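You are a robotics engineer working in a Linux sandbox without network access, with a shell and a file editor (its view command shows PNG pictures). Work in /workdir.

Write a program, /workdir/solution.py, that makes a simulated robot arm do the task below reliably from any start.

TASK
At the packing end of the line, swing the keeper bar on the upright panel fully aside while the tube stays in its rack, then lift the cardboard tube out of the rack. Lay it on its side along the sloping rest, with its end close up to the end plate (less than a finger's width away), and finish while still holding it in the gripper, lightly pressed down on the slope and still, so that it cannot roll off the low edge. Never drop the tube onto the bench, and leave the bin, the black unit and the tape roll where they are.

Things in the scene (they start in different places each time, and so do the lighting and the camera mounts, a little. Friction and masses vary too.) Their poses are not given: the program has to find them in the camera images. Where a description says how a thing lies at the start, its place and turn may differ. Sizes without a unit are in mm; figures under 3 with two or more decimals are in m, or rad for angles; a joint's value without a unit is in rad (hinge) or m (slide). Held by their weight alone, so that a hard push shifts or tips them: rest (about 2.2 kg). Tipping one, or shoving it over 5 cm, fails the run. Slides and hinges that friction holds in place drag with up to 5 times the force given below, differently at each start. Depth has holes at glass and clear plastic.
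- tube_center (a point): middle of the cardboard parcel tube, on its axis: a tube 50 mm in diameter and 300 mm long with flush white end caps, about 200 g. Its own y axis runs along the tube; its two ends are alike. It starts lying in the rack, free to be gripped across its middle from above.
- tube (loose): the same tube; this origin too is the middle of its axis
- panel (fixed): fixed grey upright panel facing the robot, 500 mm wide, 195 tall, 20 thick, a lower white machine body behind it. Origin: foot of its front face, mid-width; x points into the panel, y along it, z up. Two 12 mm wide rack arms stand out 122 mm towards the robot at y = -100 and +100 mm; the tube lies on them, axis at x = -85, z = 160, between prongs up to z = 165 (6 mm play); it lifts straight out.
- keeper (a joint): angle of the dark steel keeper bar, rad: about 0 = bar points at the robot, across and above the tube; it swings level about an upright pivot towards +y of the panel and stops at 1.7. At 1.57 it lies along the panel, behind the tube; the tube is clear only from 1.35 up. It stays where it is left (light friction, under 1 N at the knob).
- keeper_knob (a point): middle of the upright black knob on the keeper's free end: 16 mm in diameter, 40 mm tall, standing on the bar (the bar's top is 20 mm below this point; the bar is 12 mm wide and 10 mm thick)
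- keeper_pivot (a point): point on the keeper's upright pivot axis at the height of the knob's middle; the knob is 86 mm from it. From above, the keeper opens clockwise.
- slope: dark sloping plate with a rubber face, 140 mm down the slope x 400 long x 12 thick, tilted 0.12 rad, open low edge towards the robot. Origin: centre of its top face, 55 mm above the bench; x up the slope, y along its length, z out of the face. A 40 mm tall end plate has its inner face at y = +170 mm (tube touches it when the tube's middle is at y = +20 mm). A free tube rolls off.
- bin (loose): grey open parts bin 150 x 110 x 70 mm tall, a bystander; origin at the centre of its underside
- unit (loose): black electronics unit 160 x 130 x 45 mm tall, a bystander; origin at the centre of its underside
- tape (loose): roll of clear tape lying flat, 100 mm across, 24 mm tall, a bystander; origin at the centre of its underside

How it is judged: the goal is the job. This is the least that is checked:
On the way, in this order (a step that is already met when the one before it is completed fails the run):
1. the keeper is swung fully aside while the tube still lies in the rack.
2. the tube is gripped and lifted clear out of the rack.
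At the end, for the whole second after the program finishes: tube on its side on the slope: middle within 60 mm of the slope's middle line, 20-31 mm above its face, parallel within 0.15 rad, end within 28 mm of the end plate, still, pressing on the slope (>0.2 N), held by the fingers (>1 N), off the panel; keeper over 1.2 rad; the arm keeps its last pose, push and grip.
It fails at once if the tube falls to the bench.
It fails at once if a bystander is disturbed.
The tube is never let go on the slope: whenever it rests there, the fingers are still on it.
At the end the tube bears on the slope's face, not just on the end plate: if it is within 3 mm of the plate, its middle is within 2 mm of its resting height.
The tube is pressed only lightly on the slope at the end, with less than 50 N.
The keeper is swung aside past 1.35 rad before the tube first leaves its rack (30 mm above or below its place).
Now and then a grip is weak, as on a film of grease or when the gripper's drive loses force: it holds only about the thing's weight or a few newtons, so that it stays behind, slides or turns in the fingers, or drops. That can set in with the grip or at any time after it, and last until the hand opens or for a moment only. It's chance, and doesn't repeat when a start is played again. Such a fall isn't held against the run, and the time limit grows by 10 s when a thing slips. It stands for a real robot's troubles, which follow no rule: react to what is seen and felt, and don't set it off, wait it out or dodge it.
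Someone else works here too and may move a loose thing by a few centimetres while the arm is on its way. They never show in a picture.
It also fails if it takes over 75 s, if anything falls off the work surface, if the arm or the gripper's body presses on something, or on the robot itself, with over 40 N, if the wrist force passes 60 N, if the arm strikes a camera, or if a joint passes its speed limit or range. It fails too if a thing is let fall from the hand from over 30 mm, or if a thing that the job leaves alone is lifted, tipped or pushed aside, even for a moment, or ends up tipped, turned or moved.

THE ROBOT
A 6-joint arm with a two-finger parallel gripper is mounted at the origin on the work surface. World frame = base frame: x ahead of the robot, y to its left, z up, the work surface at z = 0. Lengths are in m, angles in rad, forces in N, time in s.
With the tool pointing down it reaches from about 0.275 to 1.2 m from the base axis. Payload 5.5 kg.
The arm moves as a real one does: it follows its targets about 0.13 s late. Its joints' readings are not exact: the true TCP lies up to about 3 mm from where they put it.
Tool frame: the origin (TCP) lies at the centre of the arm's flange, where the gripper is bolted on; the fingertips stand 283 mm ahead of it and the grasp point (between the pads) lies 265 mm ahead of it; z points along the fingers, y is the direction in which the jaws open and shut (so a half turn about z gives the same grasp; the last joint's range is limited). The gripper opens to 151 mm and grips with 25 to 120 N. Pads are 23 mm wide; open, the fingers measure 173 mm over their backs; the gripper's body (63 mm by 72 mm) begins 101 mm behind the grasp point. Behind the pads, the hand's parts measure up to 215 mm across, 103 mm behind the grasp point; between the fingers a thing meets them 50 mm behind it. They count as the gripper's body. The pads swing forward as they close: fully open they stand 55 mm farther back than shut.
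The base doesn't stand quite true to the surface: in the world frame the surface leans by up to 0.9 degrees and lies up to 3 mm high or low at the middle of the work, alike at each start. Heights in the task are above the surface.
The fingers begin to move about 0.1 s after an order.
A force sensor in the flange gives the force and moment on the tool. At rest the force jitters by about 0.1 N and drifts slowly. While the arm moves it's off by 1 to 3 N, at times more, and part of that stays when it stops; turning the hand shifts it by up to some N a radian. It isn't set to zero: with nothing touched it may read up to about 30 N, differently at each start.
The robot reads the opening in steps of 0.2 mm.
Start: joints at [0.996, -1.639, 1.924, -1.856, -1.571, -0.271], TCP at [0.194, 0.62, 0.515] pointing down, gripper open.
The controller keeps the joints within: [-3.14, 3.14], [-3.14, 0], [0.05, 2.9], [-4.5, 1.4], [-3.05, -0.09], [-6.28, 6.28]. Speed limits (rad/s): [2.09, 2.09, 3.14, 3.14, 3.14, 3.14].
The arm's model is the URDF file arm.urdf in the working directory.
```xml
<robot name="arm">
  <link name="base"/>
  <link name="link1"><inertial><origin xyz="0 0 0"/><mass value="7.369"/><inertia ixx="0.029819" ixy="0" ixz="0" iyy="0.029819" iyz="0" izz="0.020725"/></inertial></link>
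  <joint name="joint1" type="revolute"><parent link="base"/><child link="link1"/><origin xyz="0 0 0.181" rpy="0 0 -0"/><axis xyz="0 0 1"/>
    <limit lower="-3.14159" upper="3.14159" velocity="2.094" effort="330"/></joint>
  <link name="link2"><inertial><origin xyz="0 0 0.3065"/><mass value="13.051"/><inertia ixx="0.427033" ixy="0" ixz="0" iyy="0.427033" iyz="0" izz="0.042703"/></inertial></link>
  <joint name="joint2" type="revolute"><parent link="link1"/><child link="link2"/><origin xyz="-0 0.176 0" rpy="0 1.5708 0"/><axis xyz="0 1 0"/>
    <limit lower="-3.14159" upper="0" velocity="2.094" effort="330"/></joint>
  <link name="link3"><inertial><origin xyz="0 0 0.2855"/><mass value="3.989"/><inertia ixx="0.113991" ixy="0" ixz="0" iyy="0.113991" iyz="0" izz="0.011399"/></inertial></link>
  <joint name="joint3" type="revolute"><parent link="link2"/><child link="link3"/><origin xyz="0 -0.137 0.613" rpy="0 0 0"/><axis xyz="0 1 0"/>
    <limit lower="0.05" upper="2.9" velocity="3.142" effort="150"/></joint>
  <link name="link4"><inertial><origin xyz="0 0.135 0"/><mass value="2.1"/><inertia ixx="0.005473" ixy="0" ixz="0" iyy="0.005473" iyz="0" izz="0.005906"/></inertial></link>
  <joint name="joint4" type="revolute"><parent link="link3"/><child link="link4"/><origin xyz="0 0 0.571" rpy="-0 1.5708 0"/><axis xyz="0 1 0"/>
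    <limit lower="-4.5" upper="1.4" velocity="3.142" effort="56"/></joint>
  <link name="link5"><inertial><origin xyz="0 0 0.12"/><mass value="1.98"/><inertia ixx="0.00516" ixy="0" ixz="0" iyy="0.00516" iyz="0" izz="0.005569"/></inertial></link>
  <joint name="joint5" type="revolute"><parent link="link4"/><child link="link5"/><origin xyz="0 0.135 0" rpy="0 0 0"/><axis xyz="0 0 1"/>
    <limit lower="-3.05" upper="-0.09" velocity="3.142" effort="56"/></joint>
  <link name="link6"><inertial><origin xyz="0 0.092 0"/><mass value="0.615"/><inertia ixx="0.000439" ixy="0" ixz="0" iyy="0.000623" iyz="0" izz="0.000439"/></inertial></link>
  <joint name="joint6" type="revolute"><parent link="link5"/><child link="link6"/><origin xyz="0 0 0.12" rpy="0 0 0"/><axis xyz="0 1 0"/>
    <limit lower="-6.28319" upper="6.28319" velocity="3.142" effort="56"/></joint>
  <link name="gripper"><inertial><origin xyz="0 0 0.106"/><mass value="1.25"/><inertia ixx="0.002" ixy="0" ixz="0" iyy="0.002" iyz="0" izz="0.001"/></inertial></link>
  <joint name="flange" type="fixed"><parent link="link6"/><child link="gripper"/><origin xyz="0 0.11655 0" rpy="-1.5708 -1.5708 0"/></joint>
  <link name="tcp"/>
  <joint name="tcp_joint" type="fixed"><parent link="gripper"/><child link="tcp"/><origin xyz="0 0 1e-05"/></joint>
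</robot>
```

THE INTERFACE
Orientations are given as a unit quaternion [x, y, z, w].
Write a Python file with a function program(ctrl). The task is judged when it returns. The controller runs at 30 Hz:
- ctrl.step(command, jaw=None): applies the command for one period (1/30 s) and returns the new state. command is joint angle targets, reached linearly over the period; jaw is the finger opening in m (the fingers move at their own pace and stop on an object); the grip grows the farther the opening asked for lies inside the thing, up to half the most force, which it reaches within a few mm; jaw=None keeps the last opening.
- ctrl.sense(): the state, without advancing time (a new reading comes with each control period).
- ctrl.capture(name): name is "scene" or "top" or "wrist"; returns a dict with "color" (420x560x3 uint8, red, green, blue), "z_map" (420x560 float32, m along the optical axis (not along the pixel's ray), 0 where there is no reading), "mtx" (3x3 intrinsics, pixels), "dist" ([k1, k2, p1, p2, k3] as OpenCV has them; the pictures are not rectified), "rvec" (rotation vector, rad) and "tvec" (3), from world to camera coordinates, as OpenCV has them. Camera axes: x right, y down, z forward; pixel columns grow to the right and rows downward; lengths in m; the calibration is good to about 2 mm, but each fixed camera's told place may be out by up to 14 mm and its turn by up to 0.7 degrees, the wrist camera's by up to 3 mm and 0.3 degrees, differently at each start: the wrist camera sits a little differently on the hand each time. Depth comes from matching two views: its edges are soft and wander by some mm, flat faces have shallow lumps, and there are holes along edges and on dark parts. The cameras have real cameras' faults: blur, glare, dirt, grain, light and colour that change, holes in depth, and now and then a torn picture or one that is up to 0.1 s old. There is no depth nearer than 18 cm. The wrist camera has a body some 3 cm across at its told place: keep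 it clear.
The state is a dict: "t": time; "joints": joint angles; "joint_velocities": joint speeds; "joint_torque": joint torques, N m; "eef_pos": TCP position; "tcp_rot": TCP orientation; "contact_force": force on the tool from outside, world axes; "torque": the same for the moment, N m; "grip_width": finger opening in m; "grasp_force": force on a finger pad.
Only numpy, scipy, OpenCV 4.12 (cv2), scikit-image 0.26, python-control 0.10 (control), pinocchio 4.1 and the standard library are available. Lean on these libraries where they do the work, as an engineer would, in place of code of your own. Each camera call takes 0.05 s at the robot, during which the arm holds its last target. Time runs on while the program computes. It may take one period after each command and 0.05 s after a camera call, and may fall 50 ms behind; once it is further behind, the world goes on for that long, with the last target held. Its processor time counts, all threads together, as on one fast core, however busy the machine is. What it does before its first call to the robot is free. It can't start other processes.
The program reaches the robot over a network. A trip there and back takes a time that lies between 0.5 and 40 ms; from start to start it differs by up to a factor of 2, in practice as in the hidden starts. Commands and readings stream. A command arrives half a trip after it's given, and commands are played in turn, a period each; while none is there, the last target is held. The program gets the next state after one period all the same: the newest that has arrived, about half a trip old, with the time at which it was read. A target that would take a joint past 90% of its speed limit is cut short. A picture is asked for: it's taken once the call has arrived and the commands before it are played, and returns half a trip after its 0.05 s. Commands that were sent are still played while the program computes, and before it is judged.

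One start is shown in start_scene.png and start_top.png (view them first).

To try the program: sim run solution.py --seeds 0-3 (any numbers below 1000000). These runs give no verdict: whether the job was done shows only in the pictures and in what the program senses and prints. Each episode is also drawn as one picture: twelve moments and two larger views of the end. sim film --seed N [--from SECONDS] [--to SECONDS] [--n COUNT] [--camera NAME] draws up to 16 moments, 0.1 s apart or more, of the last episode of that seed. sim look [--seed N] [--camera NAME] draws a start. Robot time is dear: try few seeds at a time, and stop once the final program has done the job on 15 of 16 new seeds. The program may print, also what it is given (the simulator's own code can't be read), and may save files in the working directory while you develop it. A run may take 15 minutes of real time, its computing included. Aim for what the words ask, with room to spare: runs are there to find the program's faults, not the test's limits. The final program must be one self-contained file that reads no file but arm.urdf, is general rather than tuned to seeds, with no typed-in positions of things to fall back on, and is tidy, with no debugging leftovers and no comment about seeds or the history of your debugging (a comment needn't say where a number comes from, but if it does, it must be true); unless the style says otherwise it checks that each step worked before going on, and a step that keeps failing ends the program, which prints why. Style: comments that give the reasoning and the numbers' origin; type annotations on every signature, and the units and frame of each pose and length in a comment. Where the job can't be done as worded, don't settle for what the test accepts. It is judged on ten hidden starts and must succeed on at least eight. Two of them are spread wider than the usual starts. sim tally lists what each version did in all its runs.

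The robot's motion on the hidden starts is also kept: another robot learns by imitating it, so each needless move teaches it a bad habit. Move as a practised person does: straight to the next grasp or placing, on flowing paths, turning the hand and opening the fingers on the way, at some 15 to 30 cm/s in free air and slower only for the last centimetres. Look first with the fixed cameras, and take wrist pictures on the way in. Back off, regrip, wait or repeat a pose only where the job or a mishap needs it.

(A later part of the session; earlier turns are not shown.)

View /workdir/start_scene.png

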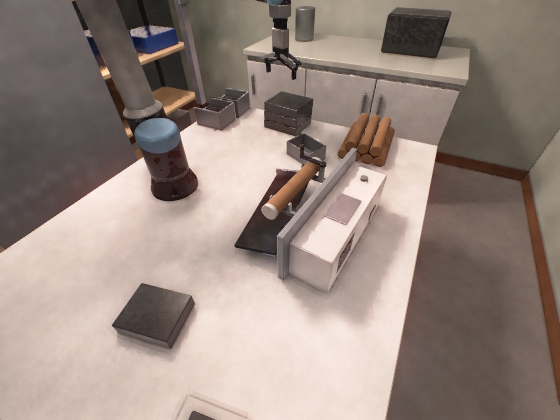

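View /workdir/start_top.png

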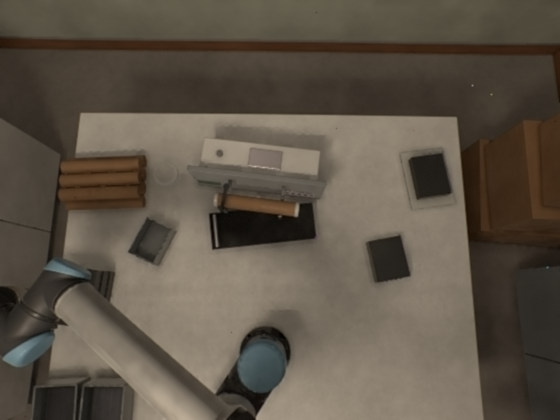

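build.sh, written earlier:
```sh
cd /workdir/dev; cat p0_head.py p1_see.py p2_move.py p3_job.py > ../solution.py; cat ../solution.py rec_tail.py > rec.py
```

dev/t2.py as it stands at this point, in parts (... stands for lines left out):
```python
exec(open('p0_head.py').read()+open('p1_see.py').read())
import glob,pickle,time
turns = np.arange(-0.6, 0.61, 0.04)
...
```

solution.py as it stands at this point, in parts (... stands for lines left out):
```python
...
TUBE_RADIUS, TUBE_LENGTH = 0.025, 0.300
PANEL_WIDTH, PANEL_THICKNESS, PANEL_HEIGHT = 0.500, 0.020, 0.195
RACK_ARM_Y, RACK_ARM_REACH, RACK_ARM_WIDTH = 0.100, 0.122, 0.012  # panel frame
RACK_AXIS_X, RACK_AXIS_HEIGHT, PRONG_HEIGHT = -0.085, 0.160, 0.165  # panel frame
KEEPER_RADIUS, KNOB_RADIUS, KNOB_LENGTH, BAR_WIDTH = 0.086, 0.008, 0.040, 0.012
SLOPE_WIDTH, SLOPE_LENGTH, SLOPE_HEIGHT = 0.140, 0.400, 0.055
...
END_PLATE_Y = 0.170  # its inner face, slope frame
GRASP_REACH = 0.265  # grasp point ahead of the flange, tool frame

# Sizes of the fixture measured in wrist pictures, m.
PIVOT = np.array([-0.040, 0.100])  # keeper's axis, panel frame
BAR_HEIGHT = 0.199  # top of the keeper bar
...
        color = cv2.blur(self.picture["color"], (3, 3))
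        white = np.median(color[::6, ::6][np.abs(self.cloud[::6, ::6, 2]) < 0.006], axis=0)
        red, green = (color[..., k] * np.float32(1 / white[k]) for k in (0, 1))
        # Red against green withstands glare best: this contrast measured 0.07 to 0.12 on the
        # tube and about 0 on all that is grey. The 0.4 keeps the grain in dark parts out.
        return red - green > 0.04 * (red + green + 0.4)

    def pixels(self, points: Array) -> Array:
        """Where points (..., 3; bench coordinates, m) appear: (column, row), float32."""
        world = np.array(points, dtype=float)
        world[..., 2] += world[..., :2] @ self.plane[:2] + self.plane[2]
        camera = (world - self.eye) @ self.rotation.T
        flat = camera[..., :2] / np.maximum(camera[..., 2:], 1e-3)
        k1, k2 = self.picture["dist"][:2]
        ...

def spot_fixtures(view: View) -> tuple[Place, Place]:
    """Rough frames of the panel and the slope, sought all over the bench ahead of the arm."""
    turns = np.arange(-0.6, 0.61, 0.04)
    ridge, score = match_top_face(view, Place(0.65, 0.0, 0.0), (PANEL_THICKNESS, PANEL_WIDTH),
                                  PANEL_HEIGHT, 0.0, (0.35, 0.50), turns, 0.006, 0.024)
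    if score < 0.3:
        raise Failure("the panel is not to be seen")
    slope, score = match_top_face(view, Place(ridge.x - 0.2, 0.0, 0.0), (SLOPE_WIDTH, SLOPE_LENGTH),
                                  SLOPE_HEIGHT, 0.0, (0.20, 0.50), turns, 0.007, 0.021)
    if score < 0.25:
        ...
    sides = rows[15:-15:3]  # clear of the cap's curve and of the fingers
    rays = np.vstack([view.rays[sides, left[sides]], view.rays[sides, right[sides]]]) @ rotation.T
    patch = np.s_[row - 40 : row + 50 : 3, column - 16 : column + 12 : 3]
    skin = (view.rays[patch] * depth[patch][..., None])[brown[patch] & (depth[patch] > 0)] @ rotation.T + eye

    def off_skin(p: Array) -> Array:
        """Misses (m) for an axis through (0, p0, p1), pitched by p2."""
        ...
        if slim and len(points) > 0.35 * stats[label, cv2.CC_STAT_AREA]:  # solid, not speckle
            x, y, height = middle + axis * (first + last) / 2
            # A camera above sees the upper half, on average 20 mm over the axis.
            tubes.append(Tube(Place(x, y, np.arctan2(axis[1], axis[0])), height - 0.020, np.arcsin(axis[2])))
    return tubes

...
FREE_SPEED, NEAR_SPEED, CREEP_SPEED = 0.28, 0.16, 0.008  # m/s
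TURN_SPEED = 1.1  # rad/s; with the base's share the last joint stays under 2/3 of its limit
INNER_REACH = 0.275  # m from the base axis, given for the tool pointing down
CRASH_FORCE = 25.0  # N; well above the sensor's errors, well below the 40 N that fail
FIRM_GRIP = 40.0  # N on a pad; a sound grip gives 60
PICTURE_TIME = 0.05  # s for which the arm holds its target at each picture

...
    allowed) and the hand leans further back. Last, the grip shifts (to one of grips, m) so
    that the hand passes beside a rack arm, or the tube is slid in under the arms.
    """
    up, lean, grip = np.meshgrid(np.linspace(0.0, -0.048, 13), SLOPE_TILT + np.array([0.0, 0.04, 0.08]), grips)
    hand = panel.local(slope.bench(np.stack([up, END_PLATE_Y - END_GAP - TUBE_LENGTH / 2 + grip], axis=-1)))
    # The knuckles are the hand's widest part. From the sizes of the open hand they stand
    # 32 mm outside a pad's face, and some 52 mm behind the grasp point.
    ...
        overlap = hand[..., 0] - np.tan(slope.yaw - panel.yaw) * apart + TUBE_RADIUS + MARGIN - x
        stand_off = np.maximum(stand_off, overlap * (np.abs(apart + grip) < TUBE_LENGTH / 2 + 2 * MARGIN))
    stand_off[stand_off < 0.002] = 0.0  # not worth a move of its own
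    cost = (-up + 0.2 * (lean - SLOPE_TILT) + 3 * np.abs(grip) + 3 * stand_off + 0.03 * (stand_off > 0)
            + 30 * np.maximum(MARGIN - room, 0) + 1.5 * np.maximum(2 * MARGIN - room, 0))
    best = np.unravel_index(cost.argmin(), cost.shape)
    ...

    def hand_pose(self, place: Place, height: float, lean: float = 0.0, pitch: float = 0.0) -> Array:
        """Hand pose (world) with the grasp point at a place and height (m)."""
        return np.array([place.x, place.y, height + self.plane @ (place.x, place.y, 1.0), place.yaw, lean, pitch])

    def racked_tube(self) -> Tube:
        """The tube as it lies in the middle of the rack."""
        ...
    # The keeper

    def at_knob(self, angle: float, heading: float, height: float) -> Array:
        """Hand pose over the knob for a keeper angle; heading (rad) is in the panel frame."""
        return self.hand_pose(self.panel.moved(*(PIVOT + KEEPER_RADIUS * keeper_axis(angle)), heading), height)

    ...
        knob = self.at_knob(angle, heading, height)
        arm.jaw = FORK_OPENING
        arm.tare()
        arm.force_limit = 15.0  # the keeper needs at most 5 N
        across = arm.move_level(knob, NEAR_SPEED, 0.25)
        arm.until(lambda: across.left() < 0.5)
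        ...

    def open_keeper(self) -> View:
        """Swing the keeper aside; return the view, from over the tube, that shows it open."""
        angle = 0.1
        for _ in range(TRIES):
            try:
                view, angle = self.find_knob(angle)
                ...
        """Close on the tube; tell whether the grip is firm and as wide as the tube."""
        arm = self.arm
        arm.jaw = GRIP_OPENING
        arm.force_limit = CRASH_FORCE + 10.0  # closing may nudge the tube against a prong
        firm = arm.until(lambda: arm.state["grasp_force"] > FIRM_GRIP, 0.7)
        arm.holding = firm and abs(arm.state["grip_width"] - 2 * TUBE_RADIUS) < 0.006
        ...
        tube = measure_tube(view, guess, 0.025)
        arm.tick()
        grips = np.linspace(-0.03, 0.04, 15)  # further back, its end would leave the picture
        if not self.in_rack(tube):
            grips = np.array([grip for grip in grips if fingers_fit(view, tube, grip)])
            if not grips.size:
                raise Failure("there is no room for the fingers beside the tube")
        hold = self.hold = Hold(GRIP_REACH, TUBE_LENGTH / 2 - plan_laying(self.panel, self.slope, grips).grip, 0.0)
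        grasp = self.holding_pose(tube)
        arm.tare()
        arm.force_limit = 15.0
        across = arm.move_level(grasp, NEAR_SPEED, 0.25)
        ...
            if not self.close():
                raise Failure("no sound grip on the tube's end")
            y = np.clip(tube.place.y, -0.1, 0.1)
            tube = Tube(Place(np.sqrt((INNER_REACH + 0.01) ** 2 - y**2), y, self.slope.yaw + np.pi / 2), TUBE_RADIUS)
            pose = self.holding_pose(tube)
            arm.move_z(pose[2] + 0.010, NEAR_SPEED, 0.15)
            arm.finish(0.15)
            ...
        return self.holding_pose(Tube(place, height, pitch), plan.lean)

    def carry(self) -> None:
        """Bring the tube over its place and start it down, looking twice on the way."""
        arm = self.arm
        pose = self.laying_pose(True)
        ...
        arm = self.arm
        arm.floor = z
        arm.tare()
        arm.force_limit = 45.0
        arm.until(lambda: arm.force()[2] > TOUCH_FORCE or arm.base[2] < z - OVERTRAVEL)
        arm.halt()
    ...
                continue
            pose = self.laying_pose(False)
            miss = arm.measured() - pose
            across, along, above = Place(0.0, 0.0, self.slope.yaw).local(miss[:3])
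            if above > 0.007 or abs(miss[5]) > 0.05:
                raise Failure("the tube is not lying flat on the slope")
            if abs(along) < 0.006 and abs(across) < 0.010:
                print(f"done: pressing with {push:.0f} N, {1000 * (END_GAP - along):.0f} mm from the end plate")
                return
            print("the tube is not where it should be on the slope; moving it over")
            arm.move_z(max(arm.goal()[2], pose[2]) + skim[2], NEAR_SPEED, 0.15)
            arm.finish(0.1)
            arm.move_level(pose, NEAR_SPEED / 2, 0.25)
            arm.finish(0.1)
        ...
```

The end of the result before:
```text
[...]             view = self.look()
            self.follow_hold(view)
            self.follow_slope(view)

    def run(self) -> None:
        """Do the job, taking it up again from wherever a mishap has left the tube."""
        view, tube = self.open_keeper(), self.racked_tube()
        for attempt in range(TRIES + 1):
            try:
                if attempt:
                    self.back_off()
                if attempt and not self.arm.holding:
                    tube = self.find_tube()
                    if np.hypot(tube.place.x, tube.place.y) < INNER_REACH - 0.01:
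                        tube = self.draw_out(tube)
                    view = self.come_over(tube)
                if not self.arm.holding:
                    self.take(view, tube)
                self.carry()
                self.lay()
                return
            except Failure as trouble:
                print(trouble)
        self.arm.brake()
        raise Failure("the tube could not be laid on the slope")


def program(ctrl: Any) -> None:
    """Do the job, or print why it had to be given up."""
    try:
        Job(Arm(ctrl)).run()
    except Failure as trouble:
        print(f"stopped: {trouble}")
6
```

```bash
cd /workdir/dev; python3 - <<'E'
def sub(f,*pairs):
    s=open(f).read()
    for a,b in pairs:
        assert a in s,a
        s=s.replace(a,b)
    open(f,'w').write(s)
sub('p0_head.py',("RACK_AXIS_X, RACK_AXIS_HEIGHT, PRONG_HEIGHT = -0.085, 0.160, 0.165","RACK_AXIS_X, RACK_AXIS_HEIGHT = -0.085, 0.160"),("Sizes of the fixture measured","Sizes measured"))
sub('p1_see.py',
("this contrast measured 0.07 to 0.12 on the\n        # tube and about 0 on all that is grey.","this contrast is about 0.1 on the tube\n        # and about 0 on all that is grey."),
('''appear: (column, row), float32."""''','''appear: (column, row), float32.

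        Written out because cv2.projectPoints also builds a Jacobian, too slow for a grid.
        """'''),
('''    turns = np.arange(-0.6, 0.61, 0.04)
    ridge, score = match_top_face(view, Place(0.65, 0.0, 0.0),''','''    turns = np.arange(-0.6, 0.61, 0.04)
    # The search covers world x from 0.3 to 1.0 m and y within 0.5 m of the middle.
    ridge, score = match_top_face(view, Place(0.65, 0.0, 0.0),'''),
("    slope, score = match_top_face(view, Place(ridge.x - 0.2","    # The slope is somewhere in the 0.4 m in front of the panel.\n    slope, score = match_top_face(view, Place(ridge.x - 0.2"),
('''    skin = (view.rays[patch] * depth[patch][..., None])[brown[patch] & (depth[patch] > 0)] @ rotation.T + eye
''','''    read = brown[patch] & (depth[patch] > 0)
    skin = (view.rays[patch] * depth[patch][..., None])[read] @ rotation.T + eye
'''),
('''            tubes.append(Tube(Place(x, y, np.arctan2(axis[1], axis[0])), height - 0.020, np.arcsin(axis[2])))''','''            place = Place(x, y, np.arctan2(axis[1], axis[0]))
            tubes.append(Tube(place, height - 0.020, np.arcsin(axis[2])))'''))
sub('p2_move.py',
("CRASH_FORCE = 25.0  # N; well above the sensor's errors, well below the 40 N that fail\n",
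"""# Wrist forces (N) at which a move is stopped; the run fails at 40 N on the body, 60 N in all.
CRASH_FORCE = 25.0  # travelling; well above the moving sensor's errors
FEEL_FORCE = 15.0  # among things; the keeper itself takes at most 5 N
CONTACT_FORCE = 40.0  # while the pads or the tube are meant to touch something
"""))
sub('p3_job.py',
("arm.force_limit = 15.0  # the keeper needs at most 5 N","arm.force_limit = FEEL_FORCE"),("arm.force_limit = 15.0","arm.force_limit = FEEL_FORCE"),
("arm.force_limit = 45.0","arm.force_limit = CONTACT_FORCE"),("CRASH_FORCE + 10.0  # closing","CONTACT_FORCE  # closing"),
("        angle = 0.1\n","        angle = 0.1  # until it is measured: about shut\n"),
('''        if not self.in_rack(tube):
            grips = np.array([grip for grip in grips if fingers_fit(view, tube, grip)])
            if not grips.size:
                raise Failure("there is no room for the fingers beside the tube")
        hold = self.hold = Hold(GRIP_REACH, TUBE_LENGTH / 2 - plan_laying(self.panel, self.slope, grips).grip, 0.0)
''','''        if self.in_rack(tube):
            hand_y = self.panel.local([tube.place.x, tube.place.y])[1] + grips
            grips = grips[np.abs(hand_y) < RACK_ARM_Y - HAND_THICKNESS / 2 - 1.5 * MARGIN]
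        else:
            grips = np.array([grip for grip in grips if fingers_fit(view, tube, grip)])
        if not grips.size:
            raise Failure("there is no room for the fingers beside the tube")
        grip = plan_laying(self.panel, self.slope, grips).grip
        hold = self.hold = Hold(GRIP_REACH, TUBE_LENGTH / 2 - grip, 0.0)
'''),
('''            tube = Tube(Place(np.sqrt((INNER_REACH + 0.01) ** 2 - y**2), y, self.slope.yaw + np.pi / 2), TUBE_RADIUS)
''','''            x = np.sqrt((INNER_REACH + MARGIN) ** 2 - y**2)  # just in reach, short of the slope
            tube = Tube(Place(x, y, self.slope.yaw + np.pi / 2), TUBE_RADIUS)
'''),
('''            across, along, above = Place(0.0, 0.0, self.slope.yaw).local(miss[:3])
            if above > 0.007 or abs(miss[5]) > 0.05:
                raise Failure("the tube is not lying flat on the slope")
            if abs(along) < 0.006 and abs(across) < 0.010:
                print(f"done: pressing with {push:.0f} N, {1000 * (END_GAP - along):.0f} mm from the end plate")
                return
''','''            across, along, above = Place(0.0, 0.0, self.slope.yaw).local(miss[:3])
            if above - across * np.tan(SLOPE_TILT) > 0.006 or abs(miss[5]) > 0.05:
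                raise Failure("the tube is not lying flat on the slope")
            gap, off_middle = END_GAP - along, self.slope.local(arm.measured()[:2])[0]  # m
            if 0.004 < gap < 0.016 and abs(off_middle) < 0.054:
                print(f"done: pressing with {push:.0f} N, {1000 * gap:.0f} mm from the end plate, "
                      f"{1000 * abs(off_middle):.0f} mm off the middle line")
                return
'''),
('''        return np.array([place.x, place.y, height + self.plane @ (place.x, place.y, 1.0), place.yaw, lean, pitch])
''','''        z = height + self.plane @ (place.x, place.y, 1.0)
        return np.array([place.x, place.y, z, place.yaw, lean, pitch])
'''),
('''    up, lean, grip = np.meshgrid(np.linspace(0.0, -0.048, 13), SLOPE_TILT + np.array([0.0, 0.04, 0.08]), grips)
''','''    leans = SLOPE_TILT + np.array([0.0, 0.04, 0.08])  # more would bring a fingertip down on the slope
    up, lean, grip = np.meshgrid(np.linspace(0.0, -0.048, 13), leans, grips)
'''),
("    cost = (-up +","    # The weights only rank the remedies in the order above; lack of room outweighs them all.\n    cost = (-up +"),
('''        """Bring the tube over its place and start it down, looking twice on the way."""''','''        """Bring the tube over its place and start it down.

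        It looks twice on the way, last with the tube just above the end plate, because the
        slope may be moved and the tube may slide at any time.
        """'''),
('''        """Hand pose over the knob for a keeper angle; heading (rad) is in the panel frame."""''','''        """Hand pose (world) over the knob at a keeper angle, heading (panel frame) and height (m)."""'''))
E
sh build.sh; cd ..; awk 'length>110{print FILENAME": "FNR}' solution.py; sed -n '/^# -* moving/,/def swing_keeper/p' solution.py
(cat dev/rec.py dev/hook2.py; cat <<'E'
T0=1.0;DUR=0.25;W=0.0499
_pl=plan_laying
plan_laying=lambda p,s,g:_pl(p,s,g if len(g)==1 else np.array([.035]))
E
) > dev/turn.py; sim run dev/turn.py --seeds 113 | grep -v -e drawn -e cpu -e _keeper
```

```text
solution.py: 778
# ------------------------------------------------------------------------------ moving
#
# A hand pose is [x, y, z, yaw, lean, pitch]: the grasp point in the world (m), then the
# heading of the tool's x (the camera's side), the lean of the wrist to the left of that
# heading, and the rise of the tool's x (rad). With no lean or pitch it points straight down.

PERIOD = 1 / 30  # s
FREE_SPEED, NEAR_SPEED, CREEP_SPEED = 0.28, 0.16, 0.008  # m/s
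TURN_SPEED = 1.1  # rad/s; with the base's share the last joint stays under 2/3 of its limit
INNER_REACH = 0.275  # m from the base axis, given for the tool pointing down
# Wrist forces (N) at which a move is stopped; the run fails at 40 N on the body, 60 N in all.
CRASH_FORCE = 25.0  # travelling; well above the moving sensor's errors
FEEL_FORCE = 15.0  # among things; the keeper itself takes at most 5 N
CONTACT_FORCE = 40.0  # while the pads or the tube are meant to touch something
FIRM_GRIP = 40.0  # N on a pad; a sound grip gives 60
PICTURE_TIME = 0.05  # s for which the arm holds its target at each picture


def hand_rotation(pose: Array) -> Array:
    """Tool-to-world rotation matrix of a hand pose."""
    return Rotation.from_euler("ZXY", [pose[3], -pose[4], -pose[5]]).as_matrix() * (1, -1, -1)


@dataclass
class Stroke:
    """One smooth move. Strokes add up, so overlapping ones blend into a flowing path."""

    shape: Callable[[float], Array]  # change of the hand pose at a share (0..1) of the way
    cruise: float  # time it would take at full speed, s
    ramp: float  # time to reach full speed, and to lose it, s
    age: float = 0.0  # s

    def left(self) -> float:
        """Time still to go, s."""
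        return self.cruise + self.ramp - self.age

    def offset(self) -> Array:
        """The change of pose so far; the speed rises and falls along half a cosine."""
        def covered(t: float) -> float:
            u = np.clip(t / self.ramp, 0.0, 1.0)
            return self.ramp * (u - np.sin(np.pi * u) / np.pi) / 2 + max(t - self.ramp, 0.0)

        return self.shape((covered(self.age) - covered(self.age - self.cruise)) / self.cruise)


class Arm:
    """Plays strokes at the control rate and watches the wrist force and the grip."""

    def __init__(self, ctrl: Any) -> None:
        self.model = pin.buildModelFromUrdf("arm.urdf")
        self.data = self.model.createData()
        self.tcp = self.model.getFrameId("tcp")
        self.ctrl = ctrl
        self.state = ctrl.sense()
        self.joints = np.array(self.state["joints"], float)
        self.strokes: list[Stroke] = []
        self.floor: float | None = None  # hand z (world, m) at which the tube should touch down
        self.sink_speed = 0.0  # m/s
        self.base = self.pose = np.zeros(6)  # finished strokes; the pose last commanded
        self.halt()
        self.jaw: float | None = None  # opening asked for, m
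        self.holding = False  # the tube should be in the hand
        self.slack_time = 0.0  # s for which the pads have felt nothing while holding
        self.faltered = False  # the grip force has dipped since this was last cleared
        self.force_limit = CRASH_FORCE
        self.readings = deque([self._tool_force()], maxlen=12)
        self.tare()
        # The wrist camera's rotation and position (m) in the tool frame, read while at rest.
        picture = ctrl.capture("wrist")
        pixel_rays(picture)
        to_tool = Rotation.from_quat(self.state["tcp_rot"]).as_matrix().T
        to_world = cv2.Rodrigues(np.asarray(picture["rvec"], float))[0].T
        self.mount = to_tool @ to_world, to_tool @ (-to_world @ picture["tvec"] - self.state["eef_pos"])

    def _tool_force(self) -> Array:
        """Raw wrist force in the tool frame (N), in which the sensor's offset is steady."""
        return Rotation.from_quat(self.state["tcp_rot"]).inv().apply(self.state["contact_force"])

    def tare(self) -> None:
        """Take the last 0.4 s as free of contact."""
        self.bias = np.median(self.readings, axis=0)

    def force(self) -> Array:
        """Contact force on the hand, world frame, N."""
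        return Rotation.from_quat(self.state["tcp_rot"]).apply(self.readings[-1] - self.bias)

    def measured(self) -> Array:
        """The hand pose that the joints report."""
        rotation = Rotation.from_quat(self.state["tcp_rot"]).as_matrix()
        angles = Rotation.from_matrix(rotation * (1, -1, -1)).as_euler("ZXY") * (1, -1, -1)
        angles[0] = self.pose[3] + (angles[0] - self.pose[3] + np.pi) % (2 * np.pi) - np.pi
        return np.r_[self.state["eef_pos"] + GRASP_REACH * rotation[:, 2], angles]

    def goal(self) -> Array:
        """The hand pose once all strokes have ended."""
        return self.base + sum(stroke.shape(1.0) for stroke in self.strokes)

    def solve(self, pose: Array, joints: Array) -> Array:
        """Joint angles for a hand pose, by Newton steps from the given ones."""
        rotation = hand_rotation(pose)
        target = pin.SE3(rotation, pose[:3] - GRASP_REACH * rotation[:, 2])
        if np.hypot(*target.translation[:2]) < INNER_REACH - 0.03:
            raise Failure("the hand would come too near the arm's shoulder")
        for _ in range(20):
            pin.framesForwardKinematics(self.model, self.data, joints)
            error = pin.log6(self.data.oMf[self.tcp].actInv(target)).vector
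            if np.abs(error).max() < 1e-6:
                low, high = self.model.lowerPositionLimit, self.model.upperPositionLimit
                if np.all((joints > low + 0.03) & (joints < high - 0.03)):
                    return joints
                break
            jacobian = pin.computeFrameJacobian(self.model, self.data, joints, self.tcp)
            joints = joints + np.linalg.solve(jacobian, error)
        raise Failure("the hand would leave the arm's reach")

    def _sink(self, advance: float) -> None:
        """Come down on the floor, if one is set, more slowly the nearer it is.

        The contact is stiff (measured: 30 N on meeting it at 20 mm/s), so it is met at a
        creep. After a faltering grip the tube may hang 2 cm lower than it was last seen.
        """
        wanted = 0.0
        if self.floor is not None:
            left = max(self.base[2] - self.floor - 0.02 * self.faltered, 0.0)
            wanted = np.clip(3.0 * left + 15.0 * left**2, CREEP_SPEED * (1 + self.faltered), 0.22)
        self.sink_speed += np.clip(wanted - self.sink_speed, -1.5 * advance, 0.6 * advance)
        self.base = self.base - (0, 0, self.sink_speed * advance, 0, 0, 0)

    def tick(self, advance: float = PERIOD) -> None:
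        """Send one command, advance (s) further along. Also called between bits of computing."""
        for stroke in self.strokes:
            stroke.age += advance
        self.base = self.base + sum(s.shape(1.0) for s in self.strokes if s.left() <= 0)
        self.strokes = [s for s in self.strokes if s.left() > 0]
        self._sink(advance)
        before, self.pose = self.pose, self.base + sum(s.offset() for s in self.strokes)
        self.joints = self.solve(self.pose, self.joints)
        self.state = self.ctrl.step(self.joints, self.jaw)
        self.readings.append(self._tool_force())
        # Turning the hand shifts the sensor's offset (measured: up to 8 N/rad); follow that.
        drift = 10.0 * np.abs(self.pose[3:] - before[3:]).sum()
        self.bias = self.bias + np.clip(self.readings[-1] - self.bias, -drift, drift)
        push = np.linalg.norm(self.force())
        if push > self.force_limit:
            self.halt()
            self.force_limit = max(CRASH_FORCE, push) + 10.0  # leaves room to back away
            raise Failure(f"the hand met {push:.0f} N where it expected none")
        if self.holding:
            self.faltered |= self.state["grasp_force"] < FIRM_GRIP
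            # Fingers that lose their force for a moment may catch the tube again. It is gone
            # only when they have closed in on nothing, or have felt nothing for 0.5 s.
            self.slack_time = self.slack_time + PERIOD if self.state["grasp_force"] < 1.0 else 0.0
            closed = self.state["grip_width"] < self.jaw + 0.001
            if self.slack_time > (0.0 if closed else 0.5):
                self.holding = False
                self.floor, self.sink_speed = None, 0.0  # or the tips would land on it
                raise Failure("the tube slipped out of the fingers")

    def move(self, goal: Array, speed: float, ramp: float) -> Stroke:
        """Start a straight stroke from the present goal to a new one (m/s; s)."""
        change = goal - self.goal()
        # Tilting the hand swings the flange about the grasp point; that is paced too.
        flange = change[:3] - GRASP_REACH * (hand_rotation(goal) - hand_rotation(goal - change))[:, 2]
        cruise = max(np.linalg.norm(change[:3]) / speed, np.linalg.norm(flange) / FREE_SPEED,
                     abs(change[3]) / TURN_SPEED, ramp)
        self.strokes.append(Stroke(lambda share: share * change, cruise, ramp))
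        return self.strokes[-1]

    def move_level(self, goal: Array, speed: float, ramp: float) -> Stroke:
        """Like move, but leaving the world z alone."""
        return self.move(np.r_[goal[:2], self.goal()[2], goal[3:]], speed, ramp)

    def move_z(self, z: float, speed: float, ramp: float) -> Stroke:
        """Like move, but changing only the world z (m)."""
        goal = self.goal()
        goal[2] = z
        return self.move(goal, speed, ramp)

    def until(self, done: Callable[[], bool], timeout: float = 10.0) -> bool:
        """Keep going until done() holds or timeout (s) has passed; tell which it was."""
        for _ in range(round(timeout / PERIOD)):
            if done():
                return True
            self.tick()
        return done()

    def finish(self, lead: float = 0.0) -> None:
        """Keep going until lead (s) before the last stroke ends."""
        self.until(lambda: all(stroke.left() <= lead for stroke in self.strokes))

    def wait(self, time: float) -> None:
        """Keep going for a time, s."""
        self.until(lambda: False, time)

    def halt(self) -> None:
        """Stay where the hand really is; the commands run 0.13 s ahead of that."""
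        self.strokes, self.floor, self.sink_speed = [], None, 0.0
        self.base = self.pose = self.measured()

    def brake(self) -> None:
        """Let every stroke run out from its present speed."""
        for stroke in self.strokes:
            if stroke.age < stroke.cruise:
                share, shape = max(stroke.age, 1e-6) / stroke.cruise, stroke.shape
                stroke.shape = lambda s, share=share, shape=shape: shape(s * share)
                stroke.cruise *= share
        self.floor = None
        self.until(lambda: not self.strokes and self.sink_speed == 0.0)

    def look(self, camera: str = "wrist") -> View:
        """Take a picture. The commands around it make up its time, so the pace holds."""
        self.tick(PERIOD + PICTURE_TIME / 2)
        view = View(self.ctrl.capture(camera))
        self.tick(PERIOD + PICTURE_TIME / 2)
        return view


# ----------------------------------------------------------------------------- the job

GRIP_REACH = 0.263  # tube axis ahead of the flange, m: the tips then end 9 mm short of its underside
END_GAP = 0.010  # m to the end plate, midway between touching and a finger's width
KEEPER_OPEN = np.pi / 2  # along the panel: 0.22 rad past clearing the tube, 0.13 short of its stop
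KEEPER_CLEAR = 1.45  # rad; the 1.35 that is needed, plus room for the error of measuring
LOOK_OPENING = 0.100  # m; the camera then sees the keeper between the fingers
FORK_OPENING = 0.036  # m; the knob sits loosely in it, so an error in the arc builds up no force
TUBE_OPENING = 0.074  # m; 12 mm to spare on each side of the tube
GRIP_OPENING = 0.038  # m; far enough inside the tube for the full grip
TRAVEL_HEIGHT = 0.280  # grasp point, m; the tips pass over the knob, the tallest thing here
CARRY_HEIGHT = 0.235  # tube axis, m; its underside is then 45 mm above the prongs
TOUCH_FORCE = 4.5  # N; the moving sensor is off by up to 3 N
PRESS_FORCE = 8.0  # N; light, yet sure to be a press despite that error
OVERTRAVEL = 0.005  # m; a tube that yields in a weak grip is not pushed on until the tips land
MARGIN = 0.010  # m kept between the rack and the hand or the tube
SWING_SPEED = 1.4  # rad/s of the keeper: 12 cm/s at the knob
HAND_THICKNESS = 0.050  # m across the finger linkage, tool x; an upper estimate from pictures
MOST_PITCH = 0.55  # rad between hand and tube; beyond it the tube meets the hand between the fingers
TRIES = 4


@dataclass(frozen=True)
class Laying:
    """How the tube is to be laid down."""

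    up_slope: float  # its axis, slope frame x, m
    lean: float  # of the hand towards the robot, rad
    grip: float  # of the hand from the tube's middle towards the end plate, m
    stand_off: float  # how much further down the slope it must come down to miss the rack, m


def plan_laying(panel: Place, slope: Place, grips: Array) -> Laying:
    """Choose the plainest way of laying the tube that keeps clear of the rack.

    That is on the slope's middle line, hand square to the slope, gripping the middle. Where
    the slope reaches under the rack, the tube goes lower down (at most 48 of the 60 mm
    allowed) and the hand leans further back. Last, the grip shifts (to one of grips, m) so
    that the hand passes beside a rack arm, or the tube is slid in under the arms.
    """
    leans = SLOPE_TILT + np.array([0.0, 0.04, 0.08])  # more would bring a fingertip down on the slope
    up, lean, grip = np.meshgrid(np.linspace(0.0, -0.048, 13), leans, grips)
    hand = panel.local(slope.bench(np.stack([up, END_PLATE_Y - END_GAP - TUBE_LENGTH / 2 + grip], axis=-1)))
    # The knuckles are the hand's widest part. From the sizes of the open hand they stand
    # 32 mm outside a pad's face, and some 52 mm behind the grasp point.
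    knuckle = hand[..., 0] + (TUBE_RADIUS + 0.032) * np.cos(lean) - 0.052 * np.sin(lean)
    room = PIVOT[0] - BAR_WIDTH - knuckle  # to the open keeper
    stand_off = np.zeros_like(room)
    for x, y in ((-RACK_ARM_REACH, -RACK_ARM_Y), (-RACK_ARM_REACH, RACK_ARM_Y),
                 (PIVOT[0] - KNOB_RADIUS, PIVOT[1] + KEEPER_RADIUS)):  # what juts out furthest
        apart = y - hand[..., 1]
        beside = np.abs(apart) - RACK_ARM_WIDTH / 2 - HAND_THICKNESS / 2
        room = np.minimum(room, np.maximum(beside, x - knuckle))
        overlap = hand[..., 0] - np.tan(slope.yaw - panel.yaw) * apart + TUBE_RADIUS + MARGIN - x
        stand_off = np.maximum(stand_off, overlap * (np.abs(apart + grip) < TUBE_LENGTH / 2 + 2 * MARGIN))
    stand_off[stand_off < 0.002] = 0.0  # not worth a move of its own
    # The weights only rank the remedies in the order above; lack of room outweighs them all.
    cost = (-up + 0.2 * (lean - SLOPE_TILT) + 3 * np.abs(grip) + 3 * stand_off + 0.03 * (stand_off > 0)
            + 30 * np.maximum(MARGIN - room, 0) + 1.5 * np.maximum(2 * MARGIN - room, 0))
    best = np.unravel_index(cost.argmin(), cost.shape)
    if room[best] < 0:
        raise Failure("the rack leaves the hand no room over the slope")
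    return Laying(up[best], lean[best], grip[best], stand_off[best])


def fingers_fit(view: View, tube: Tube, grip: float) -> bool:
    """Whether the open fingers find free space beside the tube, grip (m) from its middle."""
    outer = TUBE_OPENING / 2 + 0.014  # a finger is 11 mm thick
    points = view.points(tube.place, (grip - 0.02, -outer, tube.height - 0.012),
                         (grip + 0.02, outer, tube.height + 0.05))
    return np.count_nonzero(np.abs(points[:, 1]) > TUBE_RADIUS + 0.010) < 25


class Job:
    """The steps of the task, and what is known of the scene."""

    def __init__(self, arm: Arm) -> None:
        self.arm = arm
        self.plane = np.zeros(3)  # the bench in the world, from the latest wrist view
        self.hold = Hold(GRIP_REACH, TUBE_LENGTH / 2, 0.0)
        self.way_out: Array | None = None  # hand pose (world) to return to from under the rack
        self.panel, self.slope, self.spares = self.survey()

    def survey(self) -> tuple[Place, Place, Array]:
        """From a fixed camera: panel, slope, and the other cardboard about (world x, y; m)."""
        for camera in ("top", "scene") * 2:
            try:
                view = View(self.arm.ctrl.capture(camera))
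                panel, slope = spot_fixtures(view)
            except Failure as trouble:
                print(f"{camera} camera: {trouble}")
                continue
            brown = view.cloud[view.cardboard() & (view.cloud[..., 2] > 0.01)][:, :2]
            return panel, slope, brown[np.linalg.norm(panel.local(brown) - (RACK_AXIS_X, 0), axis=1) > 0.25]
        raise Failure("no fixed camera shows the panel and the slope")

    def look(self) -> View:
        """Take a wrist picture; heights are from now on reckoned from its bench."""
        view = self.arm.look()
        self.plane = view.plane
        return view

    def hand_pose(self, place: Place, height: float, lean: float = 0.0, pitch: float = 0.0) -> Array:
        """Hand pose (world) with the grasp point at a place and height (m)."""
        z = height + self.plane @ (place.x, place.y, 1.0)
        return np.array([place.x, place.y, z, place.yaw, lean, pitch])

    def racked_tube(self) -> Tube:
        """The tube as it lies in the middle of the rack."""
        return Tube(self.panel.moved(RACK_AXIS_X, 0.0, np.pi / 2), RACK_AXIS_HEIGHT)

    def follow_slope(self, view: View) -> bool:
        """Update the slope, which someone may have moved; tell whether the view showed it."""
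        try:
            self.slope = measure_slope(view, self.slope, self.panel)
            return True
        except Failure:
            return False
        finally:
            self.arm.tick()

    def follow_hold(self, view: View) -> bool:
        """Update how the tube sits in the hand; tell whether the view showed it."""
        try:
            self.hold = measure_hold(view, self.arm.mount)
            return True
        except Failure:
            return False
        finally:
            self.arm.tick()

    def rise(self) -> None:
        """Go straight up to where the hand can travel."""
        self.arm.move_z(max(self.arm.goal()[2], TRAVEL_HEIGHT), NEAR_SPEED, 0.35)
        self.arm.finish(0.2)
        self.arm.force_limit = CRASH_FORCE

    # The keeper

    def at_knob(self, angle: float, heading: float, height: float) -> Array:
        """Hand pose (world) over the knob at a keeper angle, heading (panel frame) and height (m)."""
        return self.hand_pose(self.panel.moved(*(PIVOT + KEEPER_RADIUS * keeper_axis(angle)), heading), height)

    def find_knob(self, angle: float) -> tuple[View, float]:
        """Arch over to where the knob is thought to be (keeper angle, rad) and measure it.

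        The camera comes in on the robot's side, from where it sees panel, keeper and slope.
        """
        arm = self.arm
        arm.jaw = LOOK_OPENING
        over = self.at_knob(angle, np.pi - angle, TRAVEL_HEIGHT + 0.06)
        across = arm.move_level(over, FREE_SPEED, 0.6)
        arm.move_z(over[2], NEAR_SPEED, max(across.left() / 2 - 0.3, 0.3))
        arm.finish(0.45)
        arm.move_z(over[2] - 0.05, NEAR_SPEED, 0.45)
        arm.until(lambda: across.left() < 0.2)
        view = self.look()
        self.panel = measure_panel(view, self.panel)
        self.panel, angle = measure_keeper(view, self.panel, 0.048)
        arm.tick()
        if angle is None:
            raise Failure("the keeper is not plain in the picture")
        return view, angle

    def swing_keeper(self, view: View, angle: float) -> None:
seed 113: ran (63.08 s, 0.07 s of it while the program computed)
  peaks (forces smoothed over 0.04 s; joint_speed as a share of its limit): {'wrist_N': 50.46, 'joint_speed': 0.52}
  printed:
        measure_slope Place(x=0.4199, y=0.1086, yaw=-0.0800)
        measure_tube Tube(place=Place(x=0.6046, y=-0.1630, yaw=1.5665), height=0.1592, pitch=-0.0012)
        measure_slope Place(x=0.4283, y=0.1129, yaw=-0.0800)
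        measure_hold Hold(reach=0.2636, end=0.1155, pitch=0.0046)
        measure_slope Place(x=0.4210, y=0.1108, yaw=-0.0700)
    the hand met 27 N where it expected none
        measure_slope Place(x=0.4215, y=0.1013, yaw=-0.0900)
        measure_slope Place(x=0.4204, y=0.1008, yaw=-0.0900)
        measure_slope Place(x=0.4208, y=0.0943, yaw=-0.0900)
        measure_hold Hold(reach=0.2700, end=0.1166, pitch=0.4847)
        plan Laying(up_slope=0.0000, lean=0.1200, grip=0.0334, stand_off=0.0000) rel [-0.2664  0.2833]
    the hand met 55 N where it expected none
        measure_hold Hold(reach=0.2701, end=0.1180, pitch=0.5799)
        measure_slope Place(x=0.4230, y=0.0842, yaw=-0.1100)
        measure_slope Place(x=0.4240, y=0.0838, yaw=-0.1100)
        measure_hold Hold(reach=0.2701, end=0.1184, pitch=0.5834)
        measure_slope Place(x=0.4224, y=0.0874, yaw=-0.1100)
        measure_hold Hold(reach=0.2703, end=0.1192, pitch=0.5845)
        plan Laying(up_slope=0.0000, lean=0.1200, grip=0.0308, stand_off=0.0000) rel [-0.2647  0.2764]
        measure_hold Hold(reach=0.2700, end=0.1212, pitch=0.5680)
        measure_slope Place(x=0.4168, y=0.0365, yaw=-0.1100)
    the tube is not where it should be on the slope; moving it over
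        measure_hold Hold(reach=0.2700, end=0.1201, pitch=0.5639)
        measure_slope Place(x=0.4109, y=-0.0169, yaw=-0.1100)
    the tube is not where it should be on the slope; moving it over
        measure_hold Hold(reach=0.2701, end=0.1202, pitch=0.5647)
        measure_slope Place(x=0.4214, y=0.0785, yaw=-0.1100)
    the tube is not where it should be on the slope; moving it over
        measure_hold Hold(reach=0.2698, end=0.1195, pitch=0.5578)
        measure_slope Place(x=0.4157, y=0.0265, yaw=-0.1100)
    the tube is not where it should be on the slope; moving it over
    the tube does not come to lie properly on the slope
        measure_hold Hold(reach=0.2701, end=0.1185, pitch=0.5702)
        measure_slope Place(x=0.4249, y=0.0828, yaw=-0.1100)
        measure_slope Place(x=0.4249, y=0.0830, yaw=-0.1100)
        measure_hold Hold(reach=0.2701, end=0.1189, pitch=0.5739)
        measure_slope Place(x=0.4233, y=0.0870, yaw=-0.1100)
        measure_hold Hold(reach=0.2703, end=0.1183, pitch=0.5754)
        plan Laying(up_slope=0.0000, lean=0.1200, grip=0.0317, stand_off=0.0000) rel [-0.2638  0.276 ]
        measure_hold Hold(reach=0.2700, end=0.1209, pitch=0.5647)
        measure_slope Place(x=0.4094, y=-0.0207, yaw=-0.1100)
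    the tube is not where it should be on the slope; moving it over
        measure_hold Hold(reach=0.2699, end=0.1203, pitch=0.5589)
        measure_slope Place(x=0.4218, y=0.0767, yaw=-0.1000)
    the tube is not where it should be on the slope; moving it over
        measure_hold Hold(reach=0.2699, end=0.1200, pitch=0.5560)
        measure_slope Place(x=0.4165, y=0.0241, yaw=-0.1000)
    the tube is not where it should be on the slope; moving it over
        measure_hold Hold(reach=0.2699, end=0.1200, pitch=0.5553)
        measure_slope Place(x=0.4113, y=-0.0284, yaw=-0.1000)
    the tube is not where it should be on the slope; moving it over
    the tube does not come to lie properly on the slope
        measure_hold Hold(reach=0.2701, end=0.1182, pitch=0.5739)
        measure_slope Place(x=0.4244, y=0.0708, yaw=-0.1100)
        measure_slope Place(x=0.4257, y=0.0826, yaw=-0.1100)
        measure_hold Hold(reach=0.2701, end=0.1192, pitch=0.5768)
        measure_slope Place(x=0.4242, y=0.0868, yaw=-0.1100)
        measure_hold Hold(reach=0.2701, end=0.1191, pitch=0.5827)
        plan Laying(up_slope=0.0000, lean=0.1200, grip=0.0309, stand_off=0.0000) rel [-0.2629  0.2757]
        measure_hold Hold(reach=0.2699, end=0.1205, pitch=0.5602)
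        measure_slope Place(x=0.4165, y=0.0353, yaw=-0.1100)
    the tube is not where it should be on the slope; moving it over
        measure_hold Hold(reach=0.2701, end=0.1209, pitch=0.5646)
        measure_slope Place(x=0.4107, y=-0.0172, yaw=-0.1100)
    the tube is not where it should be on the slope; moving it over
        measure_hold Hold(reach=0.2700, end=0.1207, pitch=0.5626)
        measure_slope Place(x=0.4212, y=0.0782, yaw=-0.1100)
    the tube is not where it should be on the slope; moving it over
        measure_hold Hold(reach=0.2701, end=0.1207, pitch=0.5624)
        measure_slope Place(x=0.4154, y=0.0254, yaw=-0.1100)
    the tube is not where it should be on the slope; moving it over
    the tube does not come to lie properly on the slope
    stopped: the tube could not be laid on the slope
    rec 89954
1 run
```

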